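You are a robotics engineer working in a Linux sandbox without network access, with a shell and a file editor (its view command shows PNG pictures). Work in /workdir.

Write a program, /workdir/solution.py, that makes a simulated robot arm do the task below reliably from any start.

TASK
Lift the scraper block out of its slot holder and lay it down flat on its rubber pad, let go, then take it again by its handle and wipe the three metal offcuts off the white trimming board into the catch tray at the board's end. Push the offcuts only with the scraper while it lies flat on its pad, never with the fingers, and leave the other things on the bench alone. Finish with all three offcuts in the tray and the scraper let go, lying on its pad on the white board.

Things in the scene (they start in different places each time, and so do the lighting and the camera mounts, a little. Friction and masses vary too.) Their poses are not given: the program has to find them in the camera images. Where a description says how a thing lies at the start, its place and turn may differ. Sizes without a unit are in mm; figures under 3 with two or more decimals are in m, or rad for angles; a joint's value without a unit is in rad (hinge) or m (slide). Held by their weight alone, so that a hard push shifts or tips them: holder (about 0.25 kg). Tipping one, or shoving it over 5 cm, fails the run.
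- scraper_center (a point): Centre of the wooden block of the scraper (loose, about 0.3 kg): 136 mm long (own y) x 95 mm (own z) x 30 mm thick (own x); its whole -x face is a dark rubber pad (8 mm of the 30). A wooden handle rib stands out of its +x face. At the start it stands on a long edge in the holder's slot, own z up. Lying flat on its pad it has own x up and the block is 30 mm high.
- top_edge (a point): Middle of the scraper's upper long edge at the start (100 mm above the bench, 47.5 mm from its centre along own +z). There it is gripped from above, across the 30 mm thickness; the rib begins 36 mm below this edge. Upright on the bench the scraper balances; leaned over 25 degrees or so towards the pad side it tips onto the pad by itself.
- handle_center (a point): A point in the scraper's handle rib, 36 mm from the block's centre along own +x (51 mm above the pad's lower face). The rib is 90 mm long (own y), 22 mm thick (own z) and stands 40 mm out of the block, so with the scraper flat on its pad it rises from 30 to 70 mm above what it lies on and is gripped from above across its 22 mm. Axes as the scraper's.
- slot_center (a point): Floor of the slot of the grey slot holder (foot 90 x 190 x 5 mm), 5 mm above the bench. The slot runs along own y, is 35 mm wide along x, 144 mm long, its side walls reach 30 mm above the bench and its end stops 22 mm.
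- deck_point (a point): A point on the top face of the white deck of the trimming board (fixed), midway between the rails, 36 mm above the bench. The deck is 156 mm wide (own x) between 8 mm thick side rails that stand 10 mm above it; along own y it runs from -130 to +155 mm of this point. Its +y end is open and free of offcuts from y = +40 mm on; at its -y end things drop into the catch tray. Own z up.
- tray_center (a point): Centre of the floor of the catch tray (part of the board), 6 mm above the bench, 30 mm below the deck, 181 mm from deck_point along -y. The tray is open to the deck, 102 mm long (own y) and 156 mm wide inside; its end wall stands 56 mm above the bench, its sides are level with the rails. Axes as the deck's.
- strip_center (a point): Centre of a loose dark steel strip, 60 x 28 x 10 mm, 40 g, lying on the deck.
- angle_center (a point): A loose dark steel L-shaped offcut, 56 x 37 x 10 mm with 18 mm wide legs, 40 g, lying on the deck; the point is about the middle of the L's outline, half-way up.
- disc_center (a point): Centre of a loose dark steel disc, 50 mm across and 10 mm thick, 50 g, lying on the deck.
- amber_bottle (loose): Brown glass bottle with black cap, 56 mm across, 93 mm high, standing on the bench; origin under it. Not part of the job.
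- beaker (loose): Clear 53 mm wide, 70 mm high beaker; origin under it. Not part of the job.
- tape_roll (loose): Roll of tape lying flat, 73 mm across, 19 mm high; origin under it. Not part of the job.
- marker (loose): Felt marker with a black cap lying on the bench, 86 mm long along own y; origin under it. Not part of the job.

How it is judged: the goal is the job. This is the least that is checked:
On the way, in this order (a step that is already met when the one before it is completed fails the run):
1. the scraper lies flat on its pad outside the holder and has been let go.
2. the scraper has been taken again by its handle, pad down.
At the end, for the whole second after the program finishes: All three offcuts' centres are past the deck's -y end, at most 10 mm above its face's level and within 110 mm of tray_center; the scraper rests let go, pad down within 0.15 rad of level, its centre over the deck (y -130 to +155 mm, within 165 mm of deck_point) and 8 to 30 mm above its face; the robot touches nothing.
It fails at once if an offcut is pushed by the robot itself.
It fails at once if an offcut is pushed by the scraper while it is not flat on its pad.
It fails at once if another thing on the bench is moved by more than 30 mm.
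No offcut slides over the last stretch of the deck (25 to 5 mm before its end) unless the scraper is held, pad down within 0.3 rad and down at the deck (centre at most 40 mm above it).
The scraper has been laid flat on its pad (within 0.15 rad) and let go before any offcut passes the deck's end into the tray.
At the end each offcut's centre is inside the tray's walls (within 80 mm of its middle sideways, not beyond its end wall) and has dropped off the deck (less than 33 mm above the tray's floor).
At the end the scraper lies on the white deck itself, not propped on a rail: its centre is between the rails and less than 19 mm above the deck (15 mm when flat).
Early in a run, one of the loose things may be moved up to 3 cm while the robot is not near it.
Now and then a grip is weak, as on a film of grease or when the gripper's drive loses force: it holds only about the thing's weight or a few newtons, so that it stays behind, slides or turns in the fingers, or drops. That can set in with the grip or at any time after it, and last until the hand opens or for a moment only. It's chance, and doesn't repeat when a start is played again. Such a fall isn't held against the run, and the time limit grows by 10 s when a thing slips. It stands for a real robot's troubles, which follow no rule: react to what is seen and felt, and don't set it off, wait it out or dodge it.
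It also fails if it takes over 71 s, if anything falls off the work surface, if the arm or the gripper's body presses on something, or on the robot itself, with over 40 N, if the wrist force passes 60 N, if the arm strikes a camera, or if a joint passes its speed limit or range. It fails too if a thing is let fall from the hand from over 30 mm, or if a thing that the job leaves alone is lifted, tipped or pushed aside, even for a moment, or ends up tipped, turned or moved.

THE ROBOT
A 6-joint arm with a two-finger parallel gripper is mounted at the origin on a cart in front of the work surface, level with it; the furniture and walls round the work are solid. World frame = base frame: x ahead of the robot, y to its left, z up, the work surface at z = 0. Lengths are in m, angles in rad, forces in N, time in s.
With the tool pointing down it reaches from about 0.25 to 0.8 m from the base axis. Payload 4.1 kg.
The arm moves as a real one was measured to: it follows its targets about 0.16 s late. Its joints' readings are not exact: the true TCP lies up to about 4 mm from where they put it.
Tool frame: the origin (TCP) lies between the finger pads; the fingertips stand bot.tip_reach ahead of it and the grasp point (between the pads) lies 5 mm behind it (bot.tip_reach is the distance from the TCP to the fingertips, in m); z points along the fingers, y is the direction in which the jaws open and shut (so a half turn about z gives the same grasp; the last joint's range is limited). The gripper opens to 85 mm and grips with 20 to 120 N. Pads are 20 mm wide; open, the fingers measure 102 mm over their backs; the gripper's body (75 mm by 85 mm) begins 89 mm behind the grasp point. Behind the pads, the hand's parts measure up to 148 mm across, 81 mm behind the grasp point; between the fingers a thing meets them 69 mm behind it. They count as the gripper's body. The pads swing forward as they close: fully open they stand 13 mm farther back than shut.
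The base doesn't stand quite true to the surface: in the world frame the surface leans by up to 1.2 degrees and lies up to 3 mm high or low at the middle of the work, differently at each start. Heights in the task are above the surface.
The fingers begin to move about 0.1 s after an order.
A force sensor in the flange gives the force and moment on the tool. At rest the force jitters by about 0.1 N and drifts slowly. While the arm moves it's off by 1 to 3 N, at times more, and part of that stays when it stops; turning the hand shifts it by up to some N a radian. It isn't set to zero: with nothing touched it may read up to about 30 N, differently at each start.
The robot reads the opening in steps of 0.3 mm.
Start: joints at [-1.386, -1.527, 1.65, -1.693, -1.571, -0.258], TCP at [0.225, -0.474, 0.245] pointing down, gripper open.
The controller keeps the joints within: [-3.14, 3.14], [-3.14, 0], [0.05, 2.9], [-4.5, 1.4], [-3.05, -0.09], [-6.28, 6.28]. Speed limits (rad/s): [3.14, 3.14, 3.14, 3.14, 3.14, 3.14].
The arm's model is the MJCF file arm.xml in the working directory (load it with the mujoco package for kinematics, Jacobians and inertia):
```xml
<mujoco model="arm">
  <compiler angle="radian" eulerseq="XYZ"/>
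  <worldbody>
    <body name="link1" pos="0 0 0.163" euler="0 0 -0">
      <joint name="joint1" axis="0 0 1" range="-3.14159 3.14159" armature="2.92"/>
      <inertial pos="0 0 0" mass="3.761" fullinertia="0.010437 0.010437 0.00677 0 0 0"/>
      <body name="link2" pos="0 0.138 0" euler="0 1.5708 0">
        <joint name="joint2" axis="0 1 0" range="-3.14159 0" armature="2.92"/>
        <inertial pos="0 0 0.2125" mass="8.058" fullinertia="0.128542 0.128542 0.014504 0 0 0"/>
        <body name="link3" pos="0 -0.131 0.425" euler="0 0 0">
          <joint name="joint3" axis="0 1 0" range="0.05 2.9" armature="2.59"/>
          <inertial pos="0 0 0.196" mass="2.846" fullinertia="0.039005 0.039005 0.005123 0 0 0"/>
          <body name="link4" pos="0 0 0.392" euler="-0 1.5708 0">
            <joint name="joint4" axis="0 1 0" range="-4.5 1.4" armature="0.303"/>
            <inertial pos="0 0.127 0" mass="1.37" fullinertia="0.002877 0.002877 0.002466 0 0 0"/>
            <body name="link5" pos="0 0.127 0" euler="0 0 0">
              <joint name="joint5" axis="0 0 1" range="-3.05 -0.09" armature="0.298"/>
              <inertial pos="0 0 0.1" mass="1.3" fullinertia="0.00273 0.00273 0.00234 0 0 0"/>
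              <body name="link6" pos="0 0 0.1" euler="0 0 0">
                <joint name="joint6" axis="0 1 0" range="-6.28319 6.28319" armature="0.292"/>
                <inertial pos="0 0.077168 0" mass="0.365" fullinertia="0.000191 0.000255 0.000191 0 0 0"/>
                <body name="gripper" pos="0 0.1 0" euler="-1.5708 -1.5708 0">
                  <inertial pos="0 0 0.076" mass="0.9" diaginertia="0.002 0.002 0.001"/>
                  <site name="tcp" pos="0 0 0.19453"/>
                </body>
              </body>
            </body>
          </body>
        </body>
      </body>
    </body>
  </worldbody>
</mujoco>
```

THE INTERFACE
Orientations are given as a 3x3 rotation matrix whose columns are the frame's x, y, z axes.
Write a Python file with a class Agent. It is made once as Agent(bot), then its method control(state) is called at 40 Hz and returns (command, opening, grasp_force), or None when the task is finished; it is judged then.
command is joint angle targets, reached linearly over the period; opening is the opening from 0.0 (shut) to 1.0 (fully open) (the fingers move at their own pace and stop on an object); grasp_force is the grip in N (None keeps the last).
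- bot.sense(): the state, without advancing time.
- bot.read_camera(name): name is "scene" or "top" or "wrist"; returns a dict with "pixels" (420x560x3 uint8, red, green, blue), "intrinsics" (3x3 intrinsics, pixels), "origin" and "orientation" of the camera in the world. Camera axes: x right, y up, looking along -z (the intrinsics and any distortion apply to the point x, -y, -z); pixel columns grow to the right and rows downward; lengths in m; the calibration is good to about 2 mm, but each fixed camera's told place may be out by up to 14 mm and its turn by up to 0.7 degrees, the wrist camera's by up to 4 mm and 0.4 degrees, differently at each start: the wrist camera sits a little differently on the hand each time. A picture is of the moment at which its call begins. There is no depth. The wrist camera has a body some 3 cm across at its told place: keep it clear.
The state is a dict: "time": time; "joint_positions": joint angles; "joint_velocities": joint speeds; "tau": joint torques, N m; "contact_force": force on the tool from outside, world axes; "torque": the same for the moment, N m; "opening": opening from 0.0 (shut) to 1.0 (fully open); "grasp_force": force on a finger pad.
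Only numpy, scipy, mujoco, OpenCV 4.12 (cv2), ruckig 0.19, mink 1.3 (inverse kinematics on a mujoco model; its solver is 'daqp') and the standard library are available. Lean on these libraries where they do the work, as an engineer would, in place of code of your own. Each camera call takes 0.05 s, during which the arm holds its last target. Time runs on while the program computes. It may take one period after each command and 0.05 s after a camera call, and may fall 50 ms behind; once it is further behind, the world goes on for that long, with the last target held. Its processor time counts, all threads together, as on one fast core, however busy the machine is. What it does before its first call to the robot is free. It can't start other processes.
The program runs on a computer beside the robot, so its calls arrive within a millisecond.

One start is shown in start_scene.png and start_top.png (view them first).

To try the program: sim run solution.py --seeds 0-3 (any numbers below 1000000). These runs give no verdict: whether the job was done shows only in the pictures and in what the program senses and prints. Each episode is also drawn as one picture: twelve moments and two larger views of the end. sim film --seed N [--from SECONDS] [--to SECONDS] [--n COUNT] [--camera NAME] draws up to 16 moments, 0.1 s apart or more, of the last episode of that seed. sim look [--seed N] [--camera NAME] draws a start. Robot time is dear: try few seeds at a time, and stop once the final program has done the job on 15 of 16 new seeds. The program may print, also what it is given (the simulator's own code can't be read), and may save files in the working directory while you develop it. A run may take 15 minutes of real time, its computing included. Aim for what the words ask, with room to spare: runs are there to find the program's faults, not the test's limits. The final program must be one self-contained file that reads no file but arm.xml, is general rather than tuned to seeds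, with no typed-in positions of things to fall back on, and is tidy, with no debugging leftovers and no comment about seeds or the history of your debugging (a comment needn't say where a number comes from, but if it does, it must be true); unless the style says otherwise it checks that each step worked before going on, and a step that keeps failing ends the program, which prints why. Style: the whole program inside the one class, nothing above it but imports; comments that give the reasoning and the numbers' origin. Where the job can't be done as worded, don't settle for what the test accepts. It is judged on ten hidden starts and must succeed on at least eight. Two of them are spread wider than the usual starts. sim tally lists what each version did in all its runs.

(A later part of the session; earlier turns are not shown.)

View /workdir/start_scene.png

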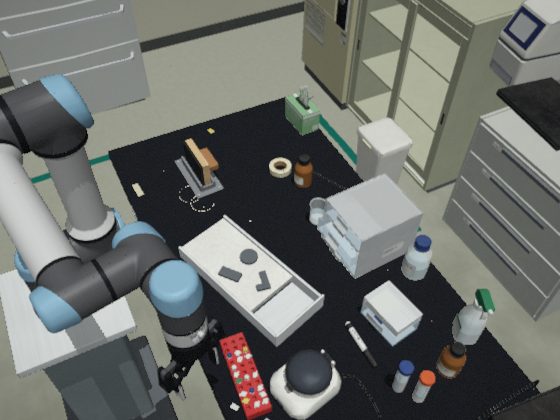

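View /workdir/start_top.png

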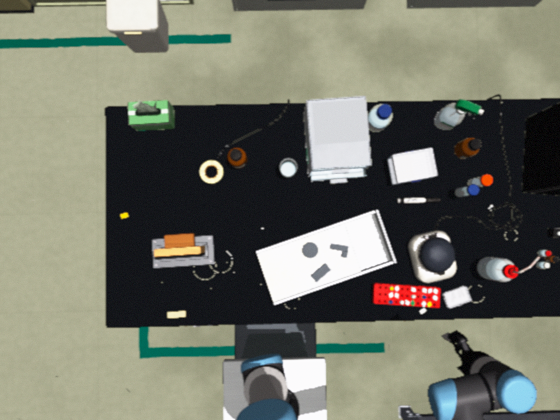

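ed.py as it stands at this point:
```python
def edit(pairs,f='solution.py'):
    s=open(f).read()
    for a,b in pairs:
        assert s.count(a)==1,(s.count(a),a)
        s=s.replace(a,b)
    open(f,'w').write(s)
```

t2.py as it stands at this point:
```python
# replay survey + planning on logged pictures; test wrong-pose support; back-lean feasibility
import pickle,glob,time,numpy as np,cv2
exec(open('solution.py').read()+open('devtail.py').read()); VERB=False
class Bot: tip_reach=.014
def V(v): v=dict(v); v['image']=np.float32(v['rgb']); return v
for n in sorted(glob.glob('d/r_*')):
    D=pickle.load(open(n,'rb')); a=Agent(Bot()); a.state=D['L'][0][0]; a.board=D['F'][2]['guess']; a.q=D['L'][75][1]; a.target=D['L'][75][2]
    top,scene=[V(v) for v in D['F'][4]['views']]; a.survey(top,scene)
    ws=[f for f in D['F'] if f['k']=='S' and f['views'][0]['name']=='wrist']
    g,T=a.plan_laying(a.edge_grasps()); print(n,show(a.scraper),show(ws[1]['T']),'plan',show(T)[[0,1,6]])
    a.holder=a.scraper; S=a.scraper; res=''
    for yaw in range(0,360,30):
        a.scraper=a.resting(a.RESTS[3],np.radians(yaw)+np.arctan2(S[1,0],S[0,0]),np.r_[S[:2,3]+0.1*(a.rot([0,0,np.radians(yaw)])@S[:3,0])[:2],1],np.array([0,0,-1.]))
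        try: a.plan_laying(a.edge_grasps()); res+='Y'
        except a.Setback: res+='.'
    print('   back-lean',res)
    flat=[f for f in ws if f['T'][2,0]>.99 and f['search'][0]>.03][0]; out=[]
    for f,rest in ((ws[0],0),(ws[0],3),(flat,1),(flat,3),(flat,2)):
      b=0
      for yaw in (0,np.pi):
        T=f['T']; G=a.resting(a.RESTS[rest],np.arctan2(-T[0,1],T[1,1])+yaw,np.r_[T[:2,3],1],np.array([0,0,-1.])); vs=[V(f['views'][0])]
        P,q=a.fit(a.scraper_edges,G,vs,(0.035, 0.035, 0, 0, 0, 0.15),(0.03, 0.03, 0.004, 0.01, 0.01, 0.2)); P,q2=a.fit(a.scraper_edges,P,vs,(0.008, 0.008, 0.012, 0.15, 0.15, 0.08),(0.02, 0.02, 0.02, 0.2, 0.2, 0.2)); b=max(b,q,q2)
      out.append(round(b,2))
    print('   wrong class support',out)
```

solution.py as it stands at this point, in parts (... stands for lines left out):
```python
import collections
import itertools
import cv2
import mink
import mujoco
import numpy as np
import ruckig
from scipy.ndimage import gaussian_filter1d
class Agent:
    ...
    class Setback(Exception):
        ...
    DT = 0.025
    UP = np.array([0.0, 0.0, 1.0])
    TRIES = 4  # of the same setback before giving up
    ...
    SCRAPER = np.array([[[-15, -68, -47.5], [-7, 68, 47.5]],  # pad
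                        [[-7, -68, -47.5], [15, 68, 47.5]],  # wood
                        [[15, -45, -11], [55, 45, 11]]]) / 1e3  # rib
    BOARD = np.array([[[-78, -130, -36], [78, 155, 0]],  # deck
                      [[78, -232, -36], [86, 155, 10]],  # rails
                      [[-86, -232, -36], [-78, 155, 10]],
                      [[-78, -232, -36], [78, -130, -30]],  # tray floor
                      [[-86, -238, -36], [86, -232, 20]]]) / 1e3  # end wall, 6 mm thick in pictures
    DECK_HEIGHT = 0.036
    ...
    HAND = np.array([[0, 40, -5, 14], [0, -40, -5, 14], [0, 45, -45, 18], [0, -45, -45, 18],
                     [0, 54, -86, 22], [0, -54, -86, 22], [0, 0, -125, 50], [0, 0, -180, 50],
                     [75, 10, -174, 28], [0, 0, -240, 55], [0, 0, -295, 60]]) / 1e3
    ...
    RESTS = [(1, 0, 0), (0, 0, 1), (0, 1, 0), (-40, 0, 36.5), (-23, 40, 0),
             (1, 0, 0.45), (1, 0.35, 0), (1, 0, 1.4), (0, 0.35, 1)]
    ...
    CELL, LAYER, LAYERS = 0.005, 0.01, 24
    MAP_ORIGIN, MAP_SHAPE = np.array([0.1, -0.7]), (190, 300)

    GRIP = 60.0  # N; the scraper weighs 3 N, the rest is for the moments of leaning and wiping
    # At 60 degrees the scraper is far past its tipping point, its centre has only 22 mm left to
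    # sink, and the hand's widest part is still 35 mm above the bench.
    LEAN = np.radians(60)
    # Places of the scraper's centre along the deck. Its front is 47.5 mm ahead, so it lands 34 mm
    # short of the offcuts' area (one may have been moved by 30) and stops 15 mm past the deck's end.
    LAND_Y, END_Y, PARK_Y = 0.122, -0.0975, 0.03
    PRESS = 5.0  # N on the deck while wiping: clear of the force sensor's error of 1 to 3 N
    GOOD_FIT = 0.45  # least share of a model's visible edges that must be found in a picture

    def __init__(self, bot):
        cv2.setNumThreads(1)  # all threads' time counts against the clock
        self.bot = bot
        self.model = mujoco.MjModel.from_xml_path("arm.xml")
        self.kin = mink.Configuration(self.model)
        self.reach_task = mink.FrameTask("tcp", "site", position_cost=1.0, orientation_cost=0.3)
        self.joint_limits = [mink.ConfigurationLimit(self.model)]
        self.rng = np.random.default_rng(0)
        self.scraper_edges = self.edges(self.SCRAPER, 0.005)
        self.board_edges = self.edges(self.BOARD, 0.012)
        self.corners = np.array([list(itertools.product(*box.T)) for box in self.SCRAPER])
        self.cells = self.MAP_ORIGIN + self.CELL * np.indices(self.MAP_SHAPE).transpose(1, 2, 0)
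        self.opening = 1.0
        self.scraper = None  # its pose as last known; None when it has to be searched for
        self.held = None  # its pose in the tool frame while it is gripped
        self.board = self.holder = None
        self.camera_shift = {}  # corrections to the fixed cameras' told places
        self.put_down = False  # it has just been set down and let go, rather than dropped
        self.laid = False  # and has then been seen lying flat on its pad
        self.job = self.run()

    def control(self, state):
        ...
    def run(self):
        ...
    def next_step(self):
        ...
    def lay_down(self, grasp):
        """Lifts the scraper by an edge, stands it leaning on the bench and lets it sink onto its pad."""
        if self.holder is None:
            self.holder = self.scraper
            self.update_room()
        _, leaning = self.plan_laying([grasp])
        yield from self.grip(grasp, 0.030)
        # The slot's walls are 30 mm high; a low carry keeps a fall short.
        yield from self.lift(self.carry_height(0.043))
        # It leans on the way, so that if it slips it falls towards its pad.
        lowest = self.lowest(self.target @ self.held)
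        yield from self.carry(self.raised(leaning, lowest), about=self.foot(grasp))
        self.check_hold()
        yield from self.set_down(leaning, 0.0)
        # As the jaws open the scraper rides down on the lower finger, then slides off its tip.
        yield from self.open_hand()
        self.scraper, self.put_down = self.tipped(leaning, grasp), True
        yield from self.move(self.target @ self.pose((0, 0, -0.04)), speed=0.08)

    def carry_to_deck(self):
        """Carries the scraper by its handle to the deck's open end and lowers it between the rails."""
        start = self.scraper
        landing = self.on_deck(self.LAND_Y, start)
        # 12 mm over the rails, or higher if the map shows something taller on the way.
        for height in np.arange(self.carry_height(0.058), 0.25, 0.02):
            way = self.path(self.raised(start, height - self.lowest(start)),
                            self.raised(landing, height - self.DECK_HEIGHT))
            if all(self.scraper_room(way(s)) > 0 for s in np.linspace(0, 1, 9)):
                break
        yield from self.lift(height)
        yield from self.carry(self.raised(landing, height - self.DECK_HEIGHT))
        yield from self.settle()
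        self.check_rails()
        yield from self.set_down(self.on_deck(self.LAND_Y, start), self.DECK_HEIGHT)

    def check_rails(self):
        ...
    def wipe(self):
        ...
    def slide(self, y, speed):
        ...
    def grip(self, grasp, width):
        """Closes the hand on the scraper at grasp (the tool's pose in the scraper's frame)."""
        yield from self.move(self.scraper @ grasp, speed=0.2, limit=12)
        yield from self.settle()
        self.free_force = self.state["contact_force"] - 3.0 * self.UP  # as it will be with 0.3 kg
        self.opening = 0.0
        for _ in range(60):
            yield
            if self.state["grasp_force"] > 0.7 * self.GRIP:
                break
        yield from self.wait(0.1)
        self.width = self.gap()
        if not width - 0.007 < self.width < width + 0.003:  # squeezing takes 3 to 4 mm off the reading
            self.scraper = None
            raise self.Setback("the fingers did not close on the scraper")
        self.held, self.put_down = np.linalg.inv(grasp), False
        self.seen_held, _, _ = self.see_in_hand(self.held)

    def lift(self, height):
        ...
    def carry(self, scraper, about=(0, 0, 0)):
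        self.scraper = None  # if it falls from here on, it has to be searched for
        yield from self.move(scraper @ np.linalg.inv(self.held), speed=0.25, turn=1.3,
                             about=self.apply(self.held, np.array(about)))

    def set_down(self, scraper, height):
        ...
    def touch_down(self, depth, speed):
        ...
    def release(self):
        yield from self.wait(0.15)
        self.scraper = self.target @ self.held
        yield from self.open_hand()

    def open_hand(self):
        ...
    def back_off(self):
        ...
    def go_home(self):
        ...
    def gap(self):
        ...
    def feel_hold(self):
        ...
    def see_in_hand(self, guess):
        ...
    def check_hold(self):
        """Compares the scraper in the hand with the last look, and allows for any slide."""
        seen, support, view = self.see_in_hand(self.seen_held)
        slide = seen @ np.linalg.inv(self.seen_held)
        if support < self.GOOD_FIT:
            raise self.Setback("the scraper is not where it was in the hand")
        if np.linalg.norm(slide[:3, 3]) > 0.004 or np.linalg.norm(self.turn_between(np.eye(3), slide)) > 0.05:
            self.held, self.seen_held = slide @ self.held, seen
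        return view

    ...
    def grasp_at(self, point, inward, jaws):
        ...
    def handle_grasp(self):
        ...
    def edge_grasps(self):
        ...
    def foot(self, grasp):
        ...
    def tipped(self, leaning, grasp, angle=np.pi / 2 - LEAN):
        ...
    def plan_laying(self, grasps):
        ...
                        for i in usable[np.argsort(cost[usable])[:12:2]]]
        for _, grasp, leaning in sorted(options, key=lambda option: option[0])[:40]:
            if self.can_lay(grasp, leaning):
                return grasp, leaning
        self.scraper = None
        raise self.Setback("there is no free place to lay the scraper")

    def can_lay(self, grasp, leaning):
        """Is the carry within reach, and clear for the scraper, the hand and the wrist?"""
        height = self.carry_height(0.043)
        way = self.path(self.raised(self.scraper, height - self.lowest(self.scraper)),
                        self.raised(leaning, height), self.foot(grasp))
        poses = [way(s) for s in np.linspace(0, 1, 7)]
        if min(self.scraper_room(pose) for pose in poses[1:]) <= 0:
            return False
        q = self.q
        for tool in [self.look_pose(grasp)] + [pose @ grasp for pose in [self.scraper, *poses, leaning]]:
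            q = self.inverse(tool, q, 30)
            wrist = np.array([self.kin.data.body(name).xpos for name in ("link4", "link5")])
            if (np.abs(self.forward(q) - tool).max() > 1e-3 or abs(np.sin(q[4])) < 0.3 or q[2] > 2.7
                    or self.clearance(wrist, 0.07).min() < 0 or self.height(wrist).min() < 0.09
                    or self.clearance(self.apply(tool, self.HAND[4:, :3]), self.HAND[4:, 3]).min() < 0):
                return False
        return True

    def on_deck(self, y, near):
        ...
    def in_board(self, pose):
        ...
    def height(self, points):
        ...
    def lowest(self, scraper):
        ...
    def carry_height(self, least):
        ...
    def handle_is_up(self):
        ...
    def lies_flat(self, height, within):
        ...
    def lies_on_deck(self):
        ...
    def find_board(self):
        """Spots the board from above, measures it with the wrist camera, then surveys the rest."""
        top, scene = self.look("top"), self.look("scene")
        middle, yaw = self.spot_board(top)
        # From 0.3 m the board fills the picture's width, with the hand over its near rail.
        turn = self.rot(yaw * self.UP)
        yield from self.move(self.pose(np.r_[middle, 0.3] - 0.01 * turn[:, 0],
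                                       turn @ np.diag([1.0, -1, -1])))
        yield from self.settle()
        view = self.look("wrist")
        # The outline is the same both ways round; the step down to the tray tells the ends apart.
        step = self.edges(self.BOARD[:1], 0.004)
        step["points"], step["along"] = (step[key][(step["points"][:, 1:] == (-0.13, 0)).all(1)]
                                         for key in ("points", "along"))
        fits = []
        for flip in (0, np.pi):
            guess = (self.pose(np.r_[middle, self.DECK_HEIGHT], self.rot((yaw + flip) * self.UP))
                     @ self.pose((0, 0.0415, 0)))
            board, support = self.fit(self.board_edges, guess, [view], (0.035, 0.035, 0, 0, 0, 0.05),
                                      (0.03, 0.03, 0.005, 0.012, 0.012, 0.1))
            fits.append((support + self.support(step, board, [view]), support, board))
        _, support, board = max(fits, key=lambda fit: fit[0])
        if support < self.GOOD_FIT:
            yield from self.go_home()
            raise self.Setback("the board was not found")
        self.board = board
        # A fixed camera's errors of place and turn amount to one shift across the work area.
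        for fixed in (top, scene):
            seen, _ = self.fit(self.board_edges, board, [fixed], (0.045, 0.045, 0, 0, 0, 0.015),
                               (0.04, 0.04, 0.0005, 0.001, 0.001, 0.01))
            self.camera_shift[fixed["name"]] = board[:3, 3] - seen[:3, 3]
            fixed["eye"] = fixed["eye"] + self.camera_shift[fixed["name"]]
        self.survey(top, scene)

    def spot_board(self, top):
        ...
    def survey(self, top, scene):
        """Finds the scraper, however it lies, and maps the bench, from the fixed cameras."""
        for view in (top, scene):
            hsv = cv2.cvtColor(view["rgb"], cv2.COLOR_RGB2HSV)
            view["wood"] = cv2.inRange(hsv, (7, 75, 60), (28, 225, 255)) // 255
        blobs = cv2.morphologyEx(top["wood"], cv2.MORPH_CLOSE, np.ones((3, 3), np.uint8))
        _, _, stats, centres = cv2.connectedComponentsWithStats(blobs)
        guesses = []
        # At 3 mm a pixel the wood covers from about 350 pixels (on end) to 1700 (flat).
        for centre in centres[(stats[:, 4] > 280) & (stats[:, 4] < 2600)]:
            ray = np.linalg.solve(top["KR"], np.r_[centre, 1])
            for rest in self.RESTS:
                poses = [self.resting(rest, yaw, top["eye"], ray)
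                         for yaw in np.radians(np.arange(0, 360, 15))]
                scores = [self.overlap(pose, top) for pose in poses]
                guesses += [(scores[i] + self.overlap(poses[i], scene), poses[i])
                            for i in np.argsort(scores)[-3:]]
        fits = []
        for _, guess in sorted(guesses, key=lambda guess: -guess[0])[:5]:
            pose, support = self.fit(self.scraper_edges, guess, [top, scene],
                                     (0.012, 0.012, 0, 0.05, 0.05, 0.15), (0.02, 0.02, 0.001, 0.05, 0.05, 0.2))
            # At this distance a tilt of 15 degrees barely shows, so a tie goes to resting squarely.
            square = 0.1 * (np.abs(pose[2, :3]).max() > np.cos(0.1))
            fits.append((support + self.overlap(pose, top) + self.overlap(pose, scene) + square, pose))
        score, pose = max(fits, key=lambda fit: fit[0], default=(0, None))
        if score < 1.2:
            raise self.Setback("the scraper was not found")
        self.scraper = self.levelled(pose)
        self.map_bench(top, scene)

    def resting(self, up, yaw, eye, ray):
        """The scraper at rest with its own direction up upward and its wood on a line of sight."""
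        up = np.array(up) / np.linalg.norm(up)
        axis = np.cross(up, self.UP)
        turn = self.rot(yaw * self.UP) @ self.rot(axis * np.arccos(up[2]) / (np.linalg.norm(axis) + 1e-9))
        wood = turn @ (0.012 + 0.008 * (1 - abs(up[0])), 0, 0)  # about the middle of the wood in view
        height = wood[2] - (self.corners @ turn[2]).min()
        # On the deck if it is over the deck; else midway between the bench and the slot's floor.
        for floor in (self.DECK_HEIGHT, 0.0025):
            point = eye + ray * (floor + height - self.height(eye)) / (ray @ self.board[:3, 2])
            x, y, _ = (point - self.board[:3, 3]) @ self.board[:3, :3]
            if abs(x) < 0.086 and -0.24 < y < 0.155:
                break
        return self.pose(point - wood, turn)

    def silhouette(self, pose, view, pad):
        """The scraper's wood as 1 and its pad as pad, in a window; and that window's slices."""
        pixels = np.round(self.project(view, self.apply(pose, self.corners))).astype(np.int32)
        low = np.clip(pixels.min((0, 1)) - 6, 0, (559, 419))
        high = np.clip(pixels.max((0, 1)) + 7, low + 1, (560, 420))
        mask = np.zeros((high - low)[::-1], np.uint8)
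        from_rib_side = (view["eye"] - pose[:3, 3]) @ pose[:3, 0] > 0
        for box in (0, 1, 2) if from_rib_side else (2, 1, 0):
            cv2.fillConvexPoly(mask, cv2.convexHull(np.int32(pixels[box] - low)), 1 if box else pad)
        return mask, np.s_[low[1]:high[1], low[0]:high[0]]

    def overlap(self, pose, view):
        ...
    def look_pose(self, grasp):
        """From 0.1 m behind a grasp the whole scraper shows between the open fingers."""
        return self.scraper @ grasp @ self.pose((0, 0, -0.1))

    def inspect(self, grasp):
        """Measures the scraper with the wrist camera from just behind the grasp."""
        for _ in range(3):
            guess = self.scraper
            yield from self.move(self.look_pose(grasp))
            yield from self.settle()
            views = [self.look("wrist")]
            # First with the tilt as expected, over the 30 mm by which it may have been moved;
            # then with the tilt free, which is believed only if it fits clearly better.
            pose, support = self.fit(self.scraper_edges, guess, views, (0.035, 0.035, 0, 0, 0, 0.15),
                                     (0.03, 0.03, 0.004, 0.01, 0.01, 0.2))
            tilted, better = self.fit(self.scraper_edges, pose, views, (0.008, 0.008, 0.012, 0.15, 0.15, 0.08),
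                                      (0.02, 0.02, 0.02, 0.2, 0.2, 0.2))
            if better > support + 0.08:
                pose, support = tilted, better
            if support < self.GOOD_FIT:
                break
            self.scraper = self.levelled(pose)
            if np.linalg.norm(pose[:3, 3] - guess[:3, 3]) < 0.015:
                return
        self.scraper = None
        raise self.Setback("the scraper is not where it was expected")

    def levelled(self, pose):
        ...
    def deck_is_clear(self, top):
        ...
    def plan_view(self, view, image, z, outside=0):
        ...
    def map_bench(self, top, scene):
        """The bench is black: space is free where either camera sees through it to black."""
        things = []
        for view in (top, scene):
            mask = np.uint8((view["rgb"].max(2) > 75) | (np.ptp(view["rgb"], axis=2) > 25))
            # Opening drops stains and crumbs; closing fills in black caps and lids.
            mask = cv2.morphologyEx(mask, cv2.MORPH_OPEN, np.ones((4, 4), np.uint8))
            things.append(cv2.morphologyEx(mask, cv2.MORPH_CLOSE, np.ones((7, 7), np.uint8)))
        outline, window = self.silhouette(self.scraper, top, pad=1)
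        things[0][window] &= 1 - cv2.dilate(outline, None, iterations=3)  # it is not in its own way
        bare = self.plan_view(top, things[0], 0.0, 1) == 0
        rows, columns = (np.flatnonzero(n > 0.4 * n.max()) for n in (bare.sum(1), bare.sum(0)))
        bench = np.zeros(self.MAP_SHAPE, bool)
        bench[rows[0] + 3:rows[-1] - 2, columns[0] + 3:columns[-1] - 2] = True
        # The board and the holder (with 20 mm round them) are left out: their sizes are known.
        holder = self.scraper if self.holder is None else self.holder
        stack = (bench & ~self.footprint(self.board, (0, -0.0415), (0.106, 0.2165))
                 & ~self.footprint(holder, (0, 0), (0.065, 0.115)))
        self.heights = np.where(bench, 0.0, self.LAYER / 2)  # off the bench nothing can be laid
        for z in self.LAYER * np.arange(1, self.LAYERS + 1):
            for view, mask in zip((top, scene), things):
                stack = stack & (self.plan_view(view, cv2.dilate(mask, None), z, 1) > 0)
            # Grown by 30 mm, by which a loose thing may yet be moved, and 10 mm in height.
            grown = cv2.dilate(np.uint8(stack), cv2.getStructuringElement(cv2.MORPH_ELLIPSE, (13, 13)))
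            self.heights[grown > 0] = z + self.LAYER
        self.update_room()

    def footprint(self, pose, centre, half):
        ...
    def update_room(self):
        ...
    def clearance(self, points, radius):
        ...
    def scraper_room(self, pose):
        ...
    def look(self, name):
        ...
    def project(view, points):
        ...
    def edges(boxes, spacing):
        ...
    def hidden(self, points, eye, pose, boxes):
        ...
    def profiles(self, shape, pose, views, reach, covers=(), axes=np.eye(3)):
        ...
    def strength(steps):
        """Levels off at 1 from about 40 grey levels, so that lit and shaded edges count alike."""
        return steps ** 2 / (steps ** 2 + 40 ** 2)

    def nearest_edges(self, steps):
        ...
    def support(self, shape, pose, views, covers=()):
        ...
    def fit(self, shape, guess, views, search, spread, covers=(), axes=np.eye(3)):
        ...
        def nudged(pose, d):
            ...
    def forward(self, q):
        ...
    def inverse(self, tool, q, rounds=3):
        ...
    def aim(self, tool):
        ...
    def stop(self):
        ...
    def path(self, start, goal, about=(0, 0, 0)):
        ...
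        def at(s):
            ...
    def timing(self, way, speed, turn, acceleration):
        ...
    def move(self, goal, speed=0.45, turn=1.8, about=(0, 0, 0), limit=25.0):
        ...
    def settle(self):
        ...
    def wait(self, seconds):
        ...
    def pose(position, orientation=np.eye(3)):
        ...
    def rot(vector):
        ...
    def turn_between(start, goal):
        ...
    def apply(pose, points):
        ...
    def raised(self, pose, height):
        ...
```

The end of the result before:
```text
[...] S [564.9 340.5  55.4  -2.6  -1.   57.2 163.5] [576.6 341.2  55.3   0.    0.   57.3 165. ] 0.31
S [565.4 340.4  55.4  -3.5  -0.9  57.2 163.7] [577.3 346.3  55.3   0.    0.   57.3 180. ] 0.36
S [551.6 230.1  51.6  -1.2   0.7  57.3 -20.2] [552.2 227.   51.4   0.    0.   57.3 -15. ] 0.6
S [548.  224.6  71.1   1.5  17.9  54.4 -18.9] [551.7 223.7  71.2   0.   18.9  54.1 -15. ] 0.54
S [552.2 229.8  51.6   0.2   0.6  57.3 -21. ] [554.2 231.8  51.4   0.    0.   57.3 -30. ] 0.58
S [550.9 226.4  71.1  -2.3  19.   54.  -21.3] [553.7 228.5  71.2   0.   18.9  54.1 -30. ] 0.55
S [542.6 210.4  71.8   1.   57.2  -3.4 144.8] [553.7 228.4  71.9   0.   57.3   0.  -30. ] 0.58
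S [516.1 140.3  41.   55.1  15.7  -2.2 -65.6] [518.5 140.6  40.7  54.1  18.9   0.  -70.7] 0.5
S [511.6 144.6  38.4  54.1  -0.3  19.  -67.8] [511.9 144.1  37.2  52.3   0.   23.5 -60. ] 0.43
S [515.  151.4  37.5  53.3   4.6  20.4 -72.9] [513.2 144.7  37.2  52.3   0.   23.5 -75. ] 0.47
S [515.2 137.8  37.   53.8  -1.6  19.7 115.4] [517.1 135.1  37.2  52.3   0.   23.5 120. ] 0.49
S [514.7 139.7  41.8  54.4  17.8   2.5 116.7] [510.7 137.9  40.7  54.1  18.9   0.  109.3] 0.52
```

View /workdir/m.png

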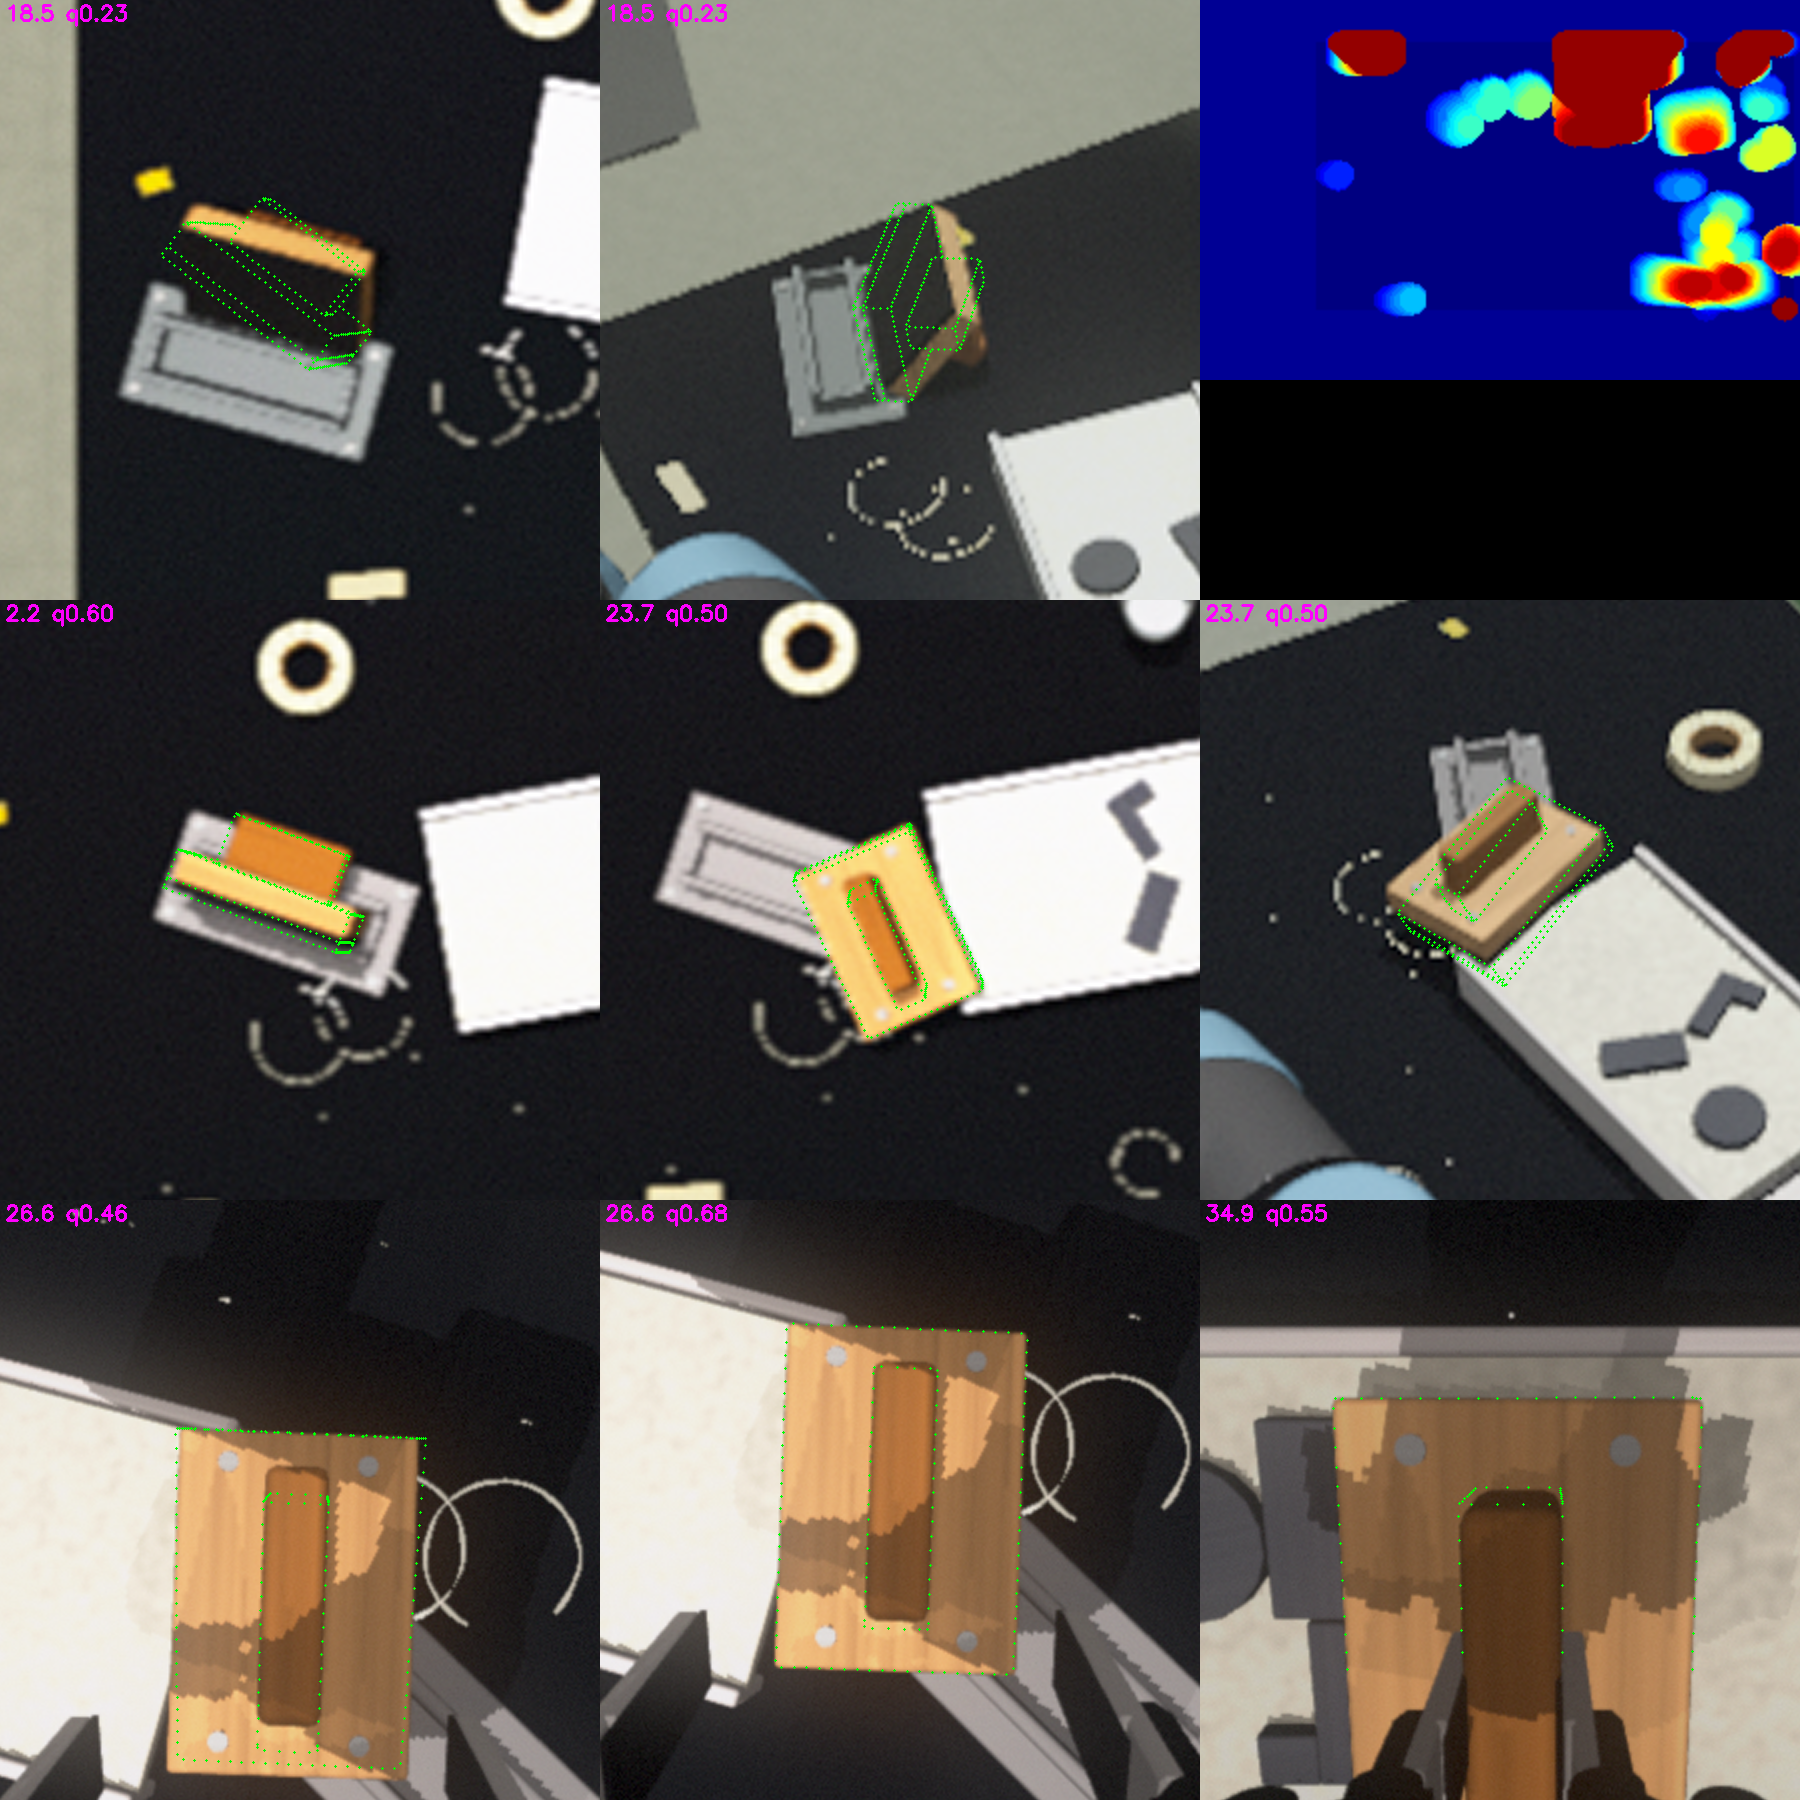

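```bash
cd /workdir; python - <<'E'
from ed import edit
s=open('solution.py').read()
a=s.index('    def resting('); b=s.index('    def silhouette(')
old=s[a:b]
edit([
(old,'''    def resting(self, up, yaw, view, pixel):
        """The scraper on the bench with its own direction up upward, its wood centred on a pixel.
        It is put 2.5 mm high, midway between the bench and the slot's floor."""
        up = np.array(up) / np.linalg.norm(up)
        axis = np.cross(up, self.UP)
        turn = self.rot(yaw * self.UP) @ self.rot(axis * np.arccos(up[2]) / (np.linalg.norm(axis) + 1e-9))
        height = 0.0025 - (self.corners @ turn[2]).min()
        mask, window = self.silhouette(self.pose(self.sight(view, pixel, height), turn), view, pad=0)
        moments = cv2.moments(mask)
        centre = np.array([moments["m10"], moments["m01"]]) / max(moments["m00"], 1)
        centre += (window[1].start, window[0].start)
        return self.pose(self.sight(view, 2 * pixel - centre, height), turn)

    def sight(self, view, pixel, height):
        """Where a pixel's line of sight passes a height above the bench."""
        ray = np.linalg.solve(view["KR"], np.r_[pixel, 1])
        return view["eye"] + ray * (height - self.height(view["eye"])) / (ray @ self.board[:3, 2])

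'''),
('''        # At 3 mm a pixel the wood covers from about 350 pixels (on end) to 1700 (flat).
        for centre in centres[(stats[:, 4] > 280) & (stats[:, 4] < 2600)]:
            ray = np.linalg.solve(top["KR"], np.r_[centre, 1])
            for rest in self.RESTS:
                poses = [self.resting(rest, yaw, top["eye"], ray)
                         for yaw in np.radians(np.arange(0, 360, 15))]
                scores = [self.overlap(pose, top) for pose in poses]
                guesses += [(scores[i] + self.overlap(poses[i], scene), poses[i])
                            for i in np.argsort(scores)[-3:]]
        fits = []
        for _, guess in sorted(guesses, key=lambda guess: -guess[0])[:5]:
''','''        # At 3 mm a pixel the wood covers from about 250 pixels (on its rib) to 1700 (flat).
        for centre, rest in itertools.product(centres[(stats[:, 4] > 150) & (stats[:, 4] < 2600)], self.RESTS):
            poses = [self.resting(rest, yaw, top, centre) for yaw in np.radians(np.arange(0, 360, 15))]
            scores = [self.overlap(pose, top) for pose in poses]
            for i in np.argsort(scores)[-3:]:
                # It may also lie on the holder or the deck, which only the view from the side shows.
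                sight = top["eye"] - poses[i][:3, 3]
                higher = self.pose(0.031 * sight / sight[2]) @ poses[i]
                guesses += [(scores[i] + self.overlap(poses[i], scene), poses[i]),
                            (scores[i] + self.overlap(higher, scene) - 0.05, higher)]
        fits = []
        for _, guess in sorted(guesses, key=lambda guess: -guess[0])[:6]:
'''),
('if score < 1.2:','if score < 1.1:  # of 3: two overlaps and the edges\' support'),
('''            # Grown by 30 mm''','''            if z > 0.03:  # what is under 25 mm wide is a scrap with something behind it, not tall
                stack = cv2.morphologyEx(np.uint8(stack), cv2.MORPH_OPEN, np.ones((5, 5), np.uint8)) > 0
            # Grown by 30 mm'''),
('np.arange(self.carry_height(0.058), 0.25, 0.02)','self.carry_height(0.058) + np.arange(0, 0.1, 0.02)'),
('''        yield from self.open_hand()
        yield from self.move(self.target @ self.pose((0, 0, -0.04)), speed=0.2, limit=np.inf)
''','''        # Empty fingers open only once they are away from where the scraper may have fallen.
        away = self.raised(self.target @ self.pose((0, 0, -0.03)), 0.03)
        yield from self.move(away, speed=0.2, limit=np.inf)
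        yield from self.open_hand()
'''),
('''            self.scraper = None
            raise self.Setback("the fingers did''','''            self.scraper = None
            yield from self.open_hand()
            raise self.Setback("the fingers did'''),
('''        # It leans on the way, so that if it slips it falls towards its pad.
        lowest = self.lowest(self.target @ self.held)
        yield from self.carry(self.raised(leaning, lowest), about=self.foot(grasp))
''','''        for pose in self.laying_route(grasp, leaning)[1:]:
            yield from self.carry(pose, about=self.foot(grasp))
'''),
('''        # The slot's walls are 30 mm high; a low carry keeps a fall short.
        yield from self.lift(self.carry_height(0.043))
''','''        yield from self.lift(self.carry_height(self.OVER_HOLDER))
'''),
('''    def can_lay(self''','''    def laying_route(self, grasp, leaning):
        """The scraper lifted, leaned, and above its place. It leans past its tipping point of
        25 degrees before it travels, so that if it slips it falls on its pad and not on its rib."""
        height = self.carry_height(self.OVER_HOLDER)
        lifted = self.raised(self.scraper, height - self.lowest(self.scraper))
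        leaned = self.tipped(lifted, grasp, max(0, np.radians(28) - np.arcsin(self.scraper[2, 0])))
        return lifted, self.raised(leaned, height - self.lowest(leaned)), self.raised(leaning, height)

    def can_lay(self'''),
('''        height = self.carry_height(0.043)
        way = self.path(self.raised(self.scraper, height - self.lowest(self.scraper)),
                        self.raised(leaning, height), self.foot(grasp))
''','''        lifted, leaned, above = self.laying_route(grasp, leaning)
        way = self.path(leaned, above, self.foot(grasp))
'''),
('''        for tool in [self.look_pose(grasp)] + [pose @ grasp for pose in [self.scraper, *poses, leaning]]:
''','''        tools = [pose @ grasp for pose in (self.scraper, lifted, *poses, leaning)]
        for tool in (self.look_pose(grasp), tools[0] @ self.pose((0, 0, -0.035)), *tools):
'''),
('''    # Places of the scraper's centre''','''    OVER_HOLDER = 0.043  # the slot's walls are 30 mm high; a low carry keeps a fall short
    # Places of the scraper's centre'''),
('''        """From 0.1 m behind a grasp the whole scraper shows between the open fingers."""
        return self.scraper @ grasp @ self.pose((0, 0, -0.1))
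''','''        """Pointing down from 0.1 m above a grasp, the whole scraper shows between the open fingers."""
        tool = self.scraper @ grasp
        axis = np.cross(tool[:3, 2], -self.UP)
        upright = self.rot(axis * np.arccos(min(1, -tool[2, 2])) / (np.linalg.norm(axis) + 1e-9))
        return self.pose(tool[:3, 3] + 0.1 * self.UP, upright @ tool[:3, :3])
'''),
('from just behind the grasp','from above the grasp'),
('''        yield from self.move(self.scraper @ grasp, speed=0.2, limit=12)
''','''        tool = self.scraper @ grasp
        if -tool[2, 2] < np.cos(0.15):  # a slanting grasp is entered along the fingers
            yield from self.move(tool @ self.pose((0, 0, -0.035)), speed=0.2, limit=12)
        yield from self.move(tool, speed=0.2, limit=12)
'''),
('''        self.scraper = None  # if it falls from here on, it has to be searched for
''','''        self.scraper = None  # if it falls from here on, it has to be searched for
'''),
('from about 40 grey','from about 30 grey'),('steps ** 2 + 40 ** 2','steps ** 2 + 30 ** 2'),
('''        if support < self.GOOD_FIT:
            raise self.Setback("the scraper is not where it was in''','''        if support < 0.8 * self.GOOD_FIT:  # the hand's shadow dims the edges
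            raise self.Setback("the scraper is not where it was in'''),
('slide)) > 0.05','slide)) > 0.07'),
])
E
cat > t2.py <<'E'
import pickle,glob,time,numpy as np,cv2
exec(open('solution.py').read()+open('devtail.py').read()); VERB=False
class Bot: tip_reach=.014
def V(v): v=dict(v); v['image']=np.float32(v['rgb']); return v
ims=[]
for n in sorted(glob.glob('d/r_*')):
    D=pickle.load(open(n,'rb')); a=Agent(Bot()); a.state=D['L'][0][0]; a.board=D['F'][2]['guess']; a.q=D['L'][75][1]; a.target=D['L'][75][2]
    S={f['t']:f for f in D['F'] if len(f['views'])==2}
    for t,f in list(S.items())[:2]:
        top,scene=[V(v) for v in f['views']]; t0=time.process_time(); a.survey(top,scene); t0=time.process_time()-t0
        ws=[g for g in D['F'] if g['k']=='S' and g['views'][0]['name']=='wrist' and g['t']>t]
        print(n[-9:-4],'%.1f cpu %.2f'%(t,t0),show(a.scraper),show(ws[1]['T']) if ws else '','%.2f %.2f'%(a.overlap(a.scraper,top),a.overlap(a.scraper,scene)),end=' ')
        ims.append(cv2.applyColorMap(np.uint8(a.heights*1000),cv2.COLORMAP_JET)[::-1,::-1])
        if not a.handle_is_up():
            try: g,T=a.plan_laying(a.edge_grasps()); print('plan',show(T)[[0,1,6]],end='')
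            except a.Setback: print('NOPLAN',end='')
        print()
        if a.holder is None: a.holder=a.scraper
ims+=[ims[0]*0]*(-len(ims)%5); cv2.imwrite('m.png',np.vstack([np.hstack(ims[i:i+5]) for i in range(0,len(ims),5)]))
E
OPENBLAS_NUM_THREADS=1 python t2.py
```

View /workdir/m.png

```text
61575 2.0 cpu 0.53 [605.1 215.4  51.2  -0.1  -0.3  57.3 -19.1] [601.1 211.4  54.9   0.1  -2.7  57.2 -17.7] 0.95 0.87 plan [416.1 156.3 -85.9]
61575 21.5 cpu 0.68 [431.8 205.3  20.4  57.3   0.    0.3  64.4] [ 436.8  211.    17.3   57.3   -1.7   -0.2 -115. ] 0.93 0.94 
79278 2.0 cpu 0.42 [572.6 250.4  48.9   0.5   0.8  57.3 -35.3] [574.6 249.7  51.9   0.2   1.6  57.3 -36.5] 0.89 0.82 plan [470.2 325.8 -40.8]
79657 2.0 cpu 0.40 [578.2 270.3  49.8   0.2   0.6  57.3 -11.4] [571.  273.1  54.2  -1.3   0.8  57.3  -8.8] 0.89 0.63 plan [416.6 141.1 -82.7]
79708 2.1 cpu 0.36 [578.4 254.2  49.1  -0.4  -0.1  57.3  18.9] [575.4 253.1  48.5  -0.5   1.   57.3  21.4] 0.83 0.68 plan [433.9 213.4  74.3]
79845 2.1 cpu 0.42 [589.5 246.8  49.8  -0.    0.3  57.3 -22.8] [589.5 236.8  52.5  -0.1   0.8  57.3 -22.4] 0.93 0.86 plan [471.9 312.8 -30.6]
81651 2.0 cpu 0.43 [425.8 394.7  58.3  -0.5   0.2  57.3  23.8] [427.7 393.7  60.1  -0.7   0.8  57.3  25. ] 0.87 0.74 plan [560.7 224.1  41.1]
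03642 2.3 cpu 0.34 [478.9 360.1  86.3   0.2   0.6  57.3 -16.6] [478.4 367.1  57.    0.5   0.9  57.3 -16.4] 0.90 0.78 plan [665.5 280.9 -39.8]
03642 13.1 cpu 0.32 [526.7 354.7  56.  -40.9  -0.2  40.1 -15.4]  0.63 0.72 plan [665.5 280.9 -39.8]
07977 2.2 cpu 0.46 [568.1 275.4  48.7  -0.3  -0.2  57.3  22.8] [564.5 269.7  51.4  -0.8  -0.3  57.3  24.4] 0.88 0.60 plan [451.4 187.8 -62.7]
07977 13.2 cpu 0.49 [461.2 257.1  16.6  57.1  -4.3   1.  166.6] [461.8 255.1  16.7  57.2   2.9  -1.5 -12.4] 0.93 0.89 
12199 2.2 cpu 0.36 [552.1 229.9  51.6   0.2  -0.1  57.3 -21. ] [545.4 226.   49.2  -1.2  -0.4  57.3 -17.2] 0.87 0.83 plan [471.6 357.5 -33. ]
12199 23.7 cpu 0.40 [513.  138.2  50.8  57.3   0.   -0.2 -65.3] [506.8 139.6  46.4  57.    4.8   3.8 115.2] 0.92 0.90
```

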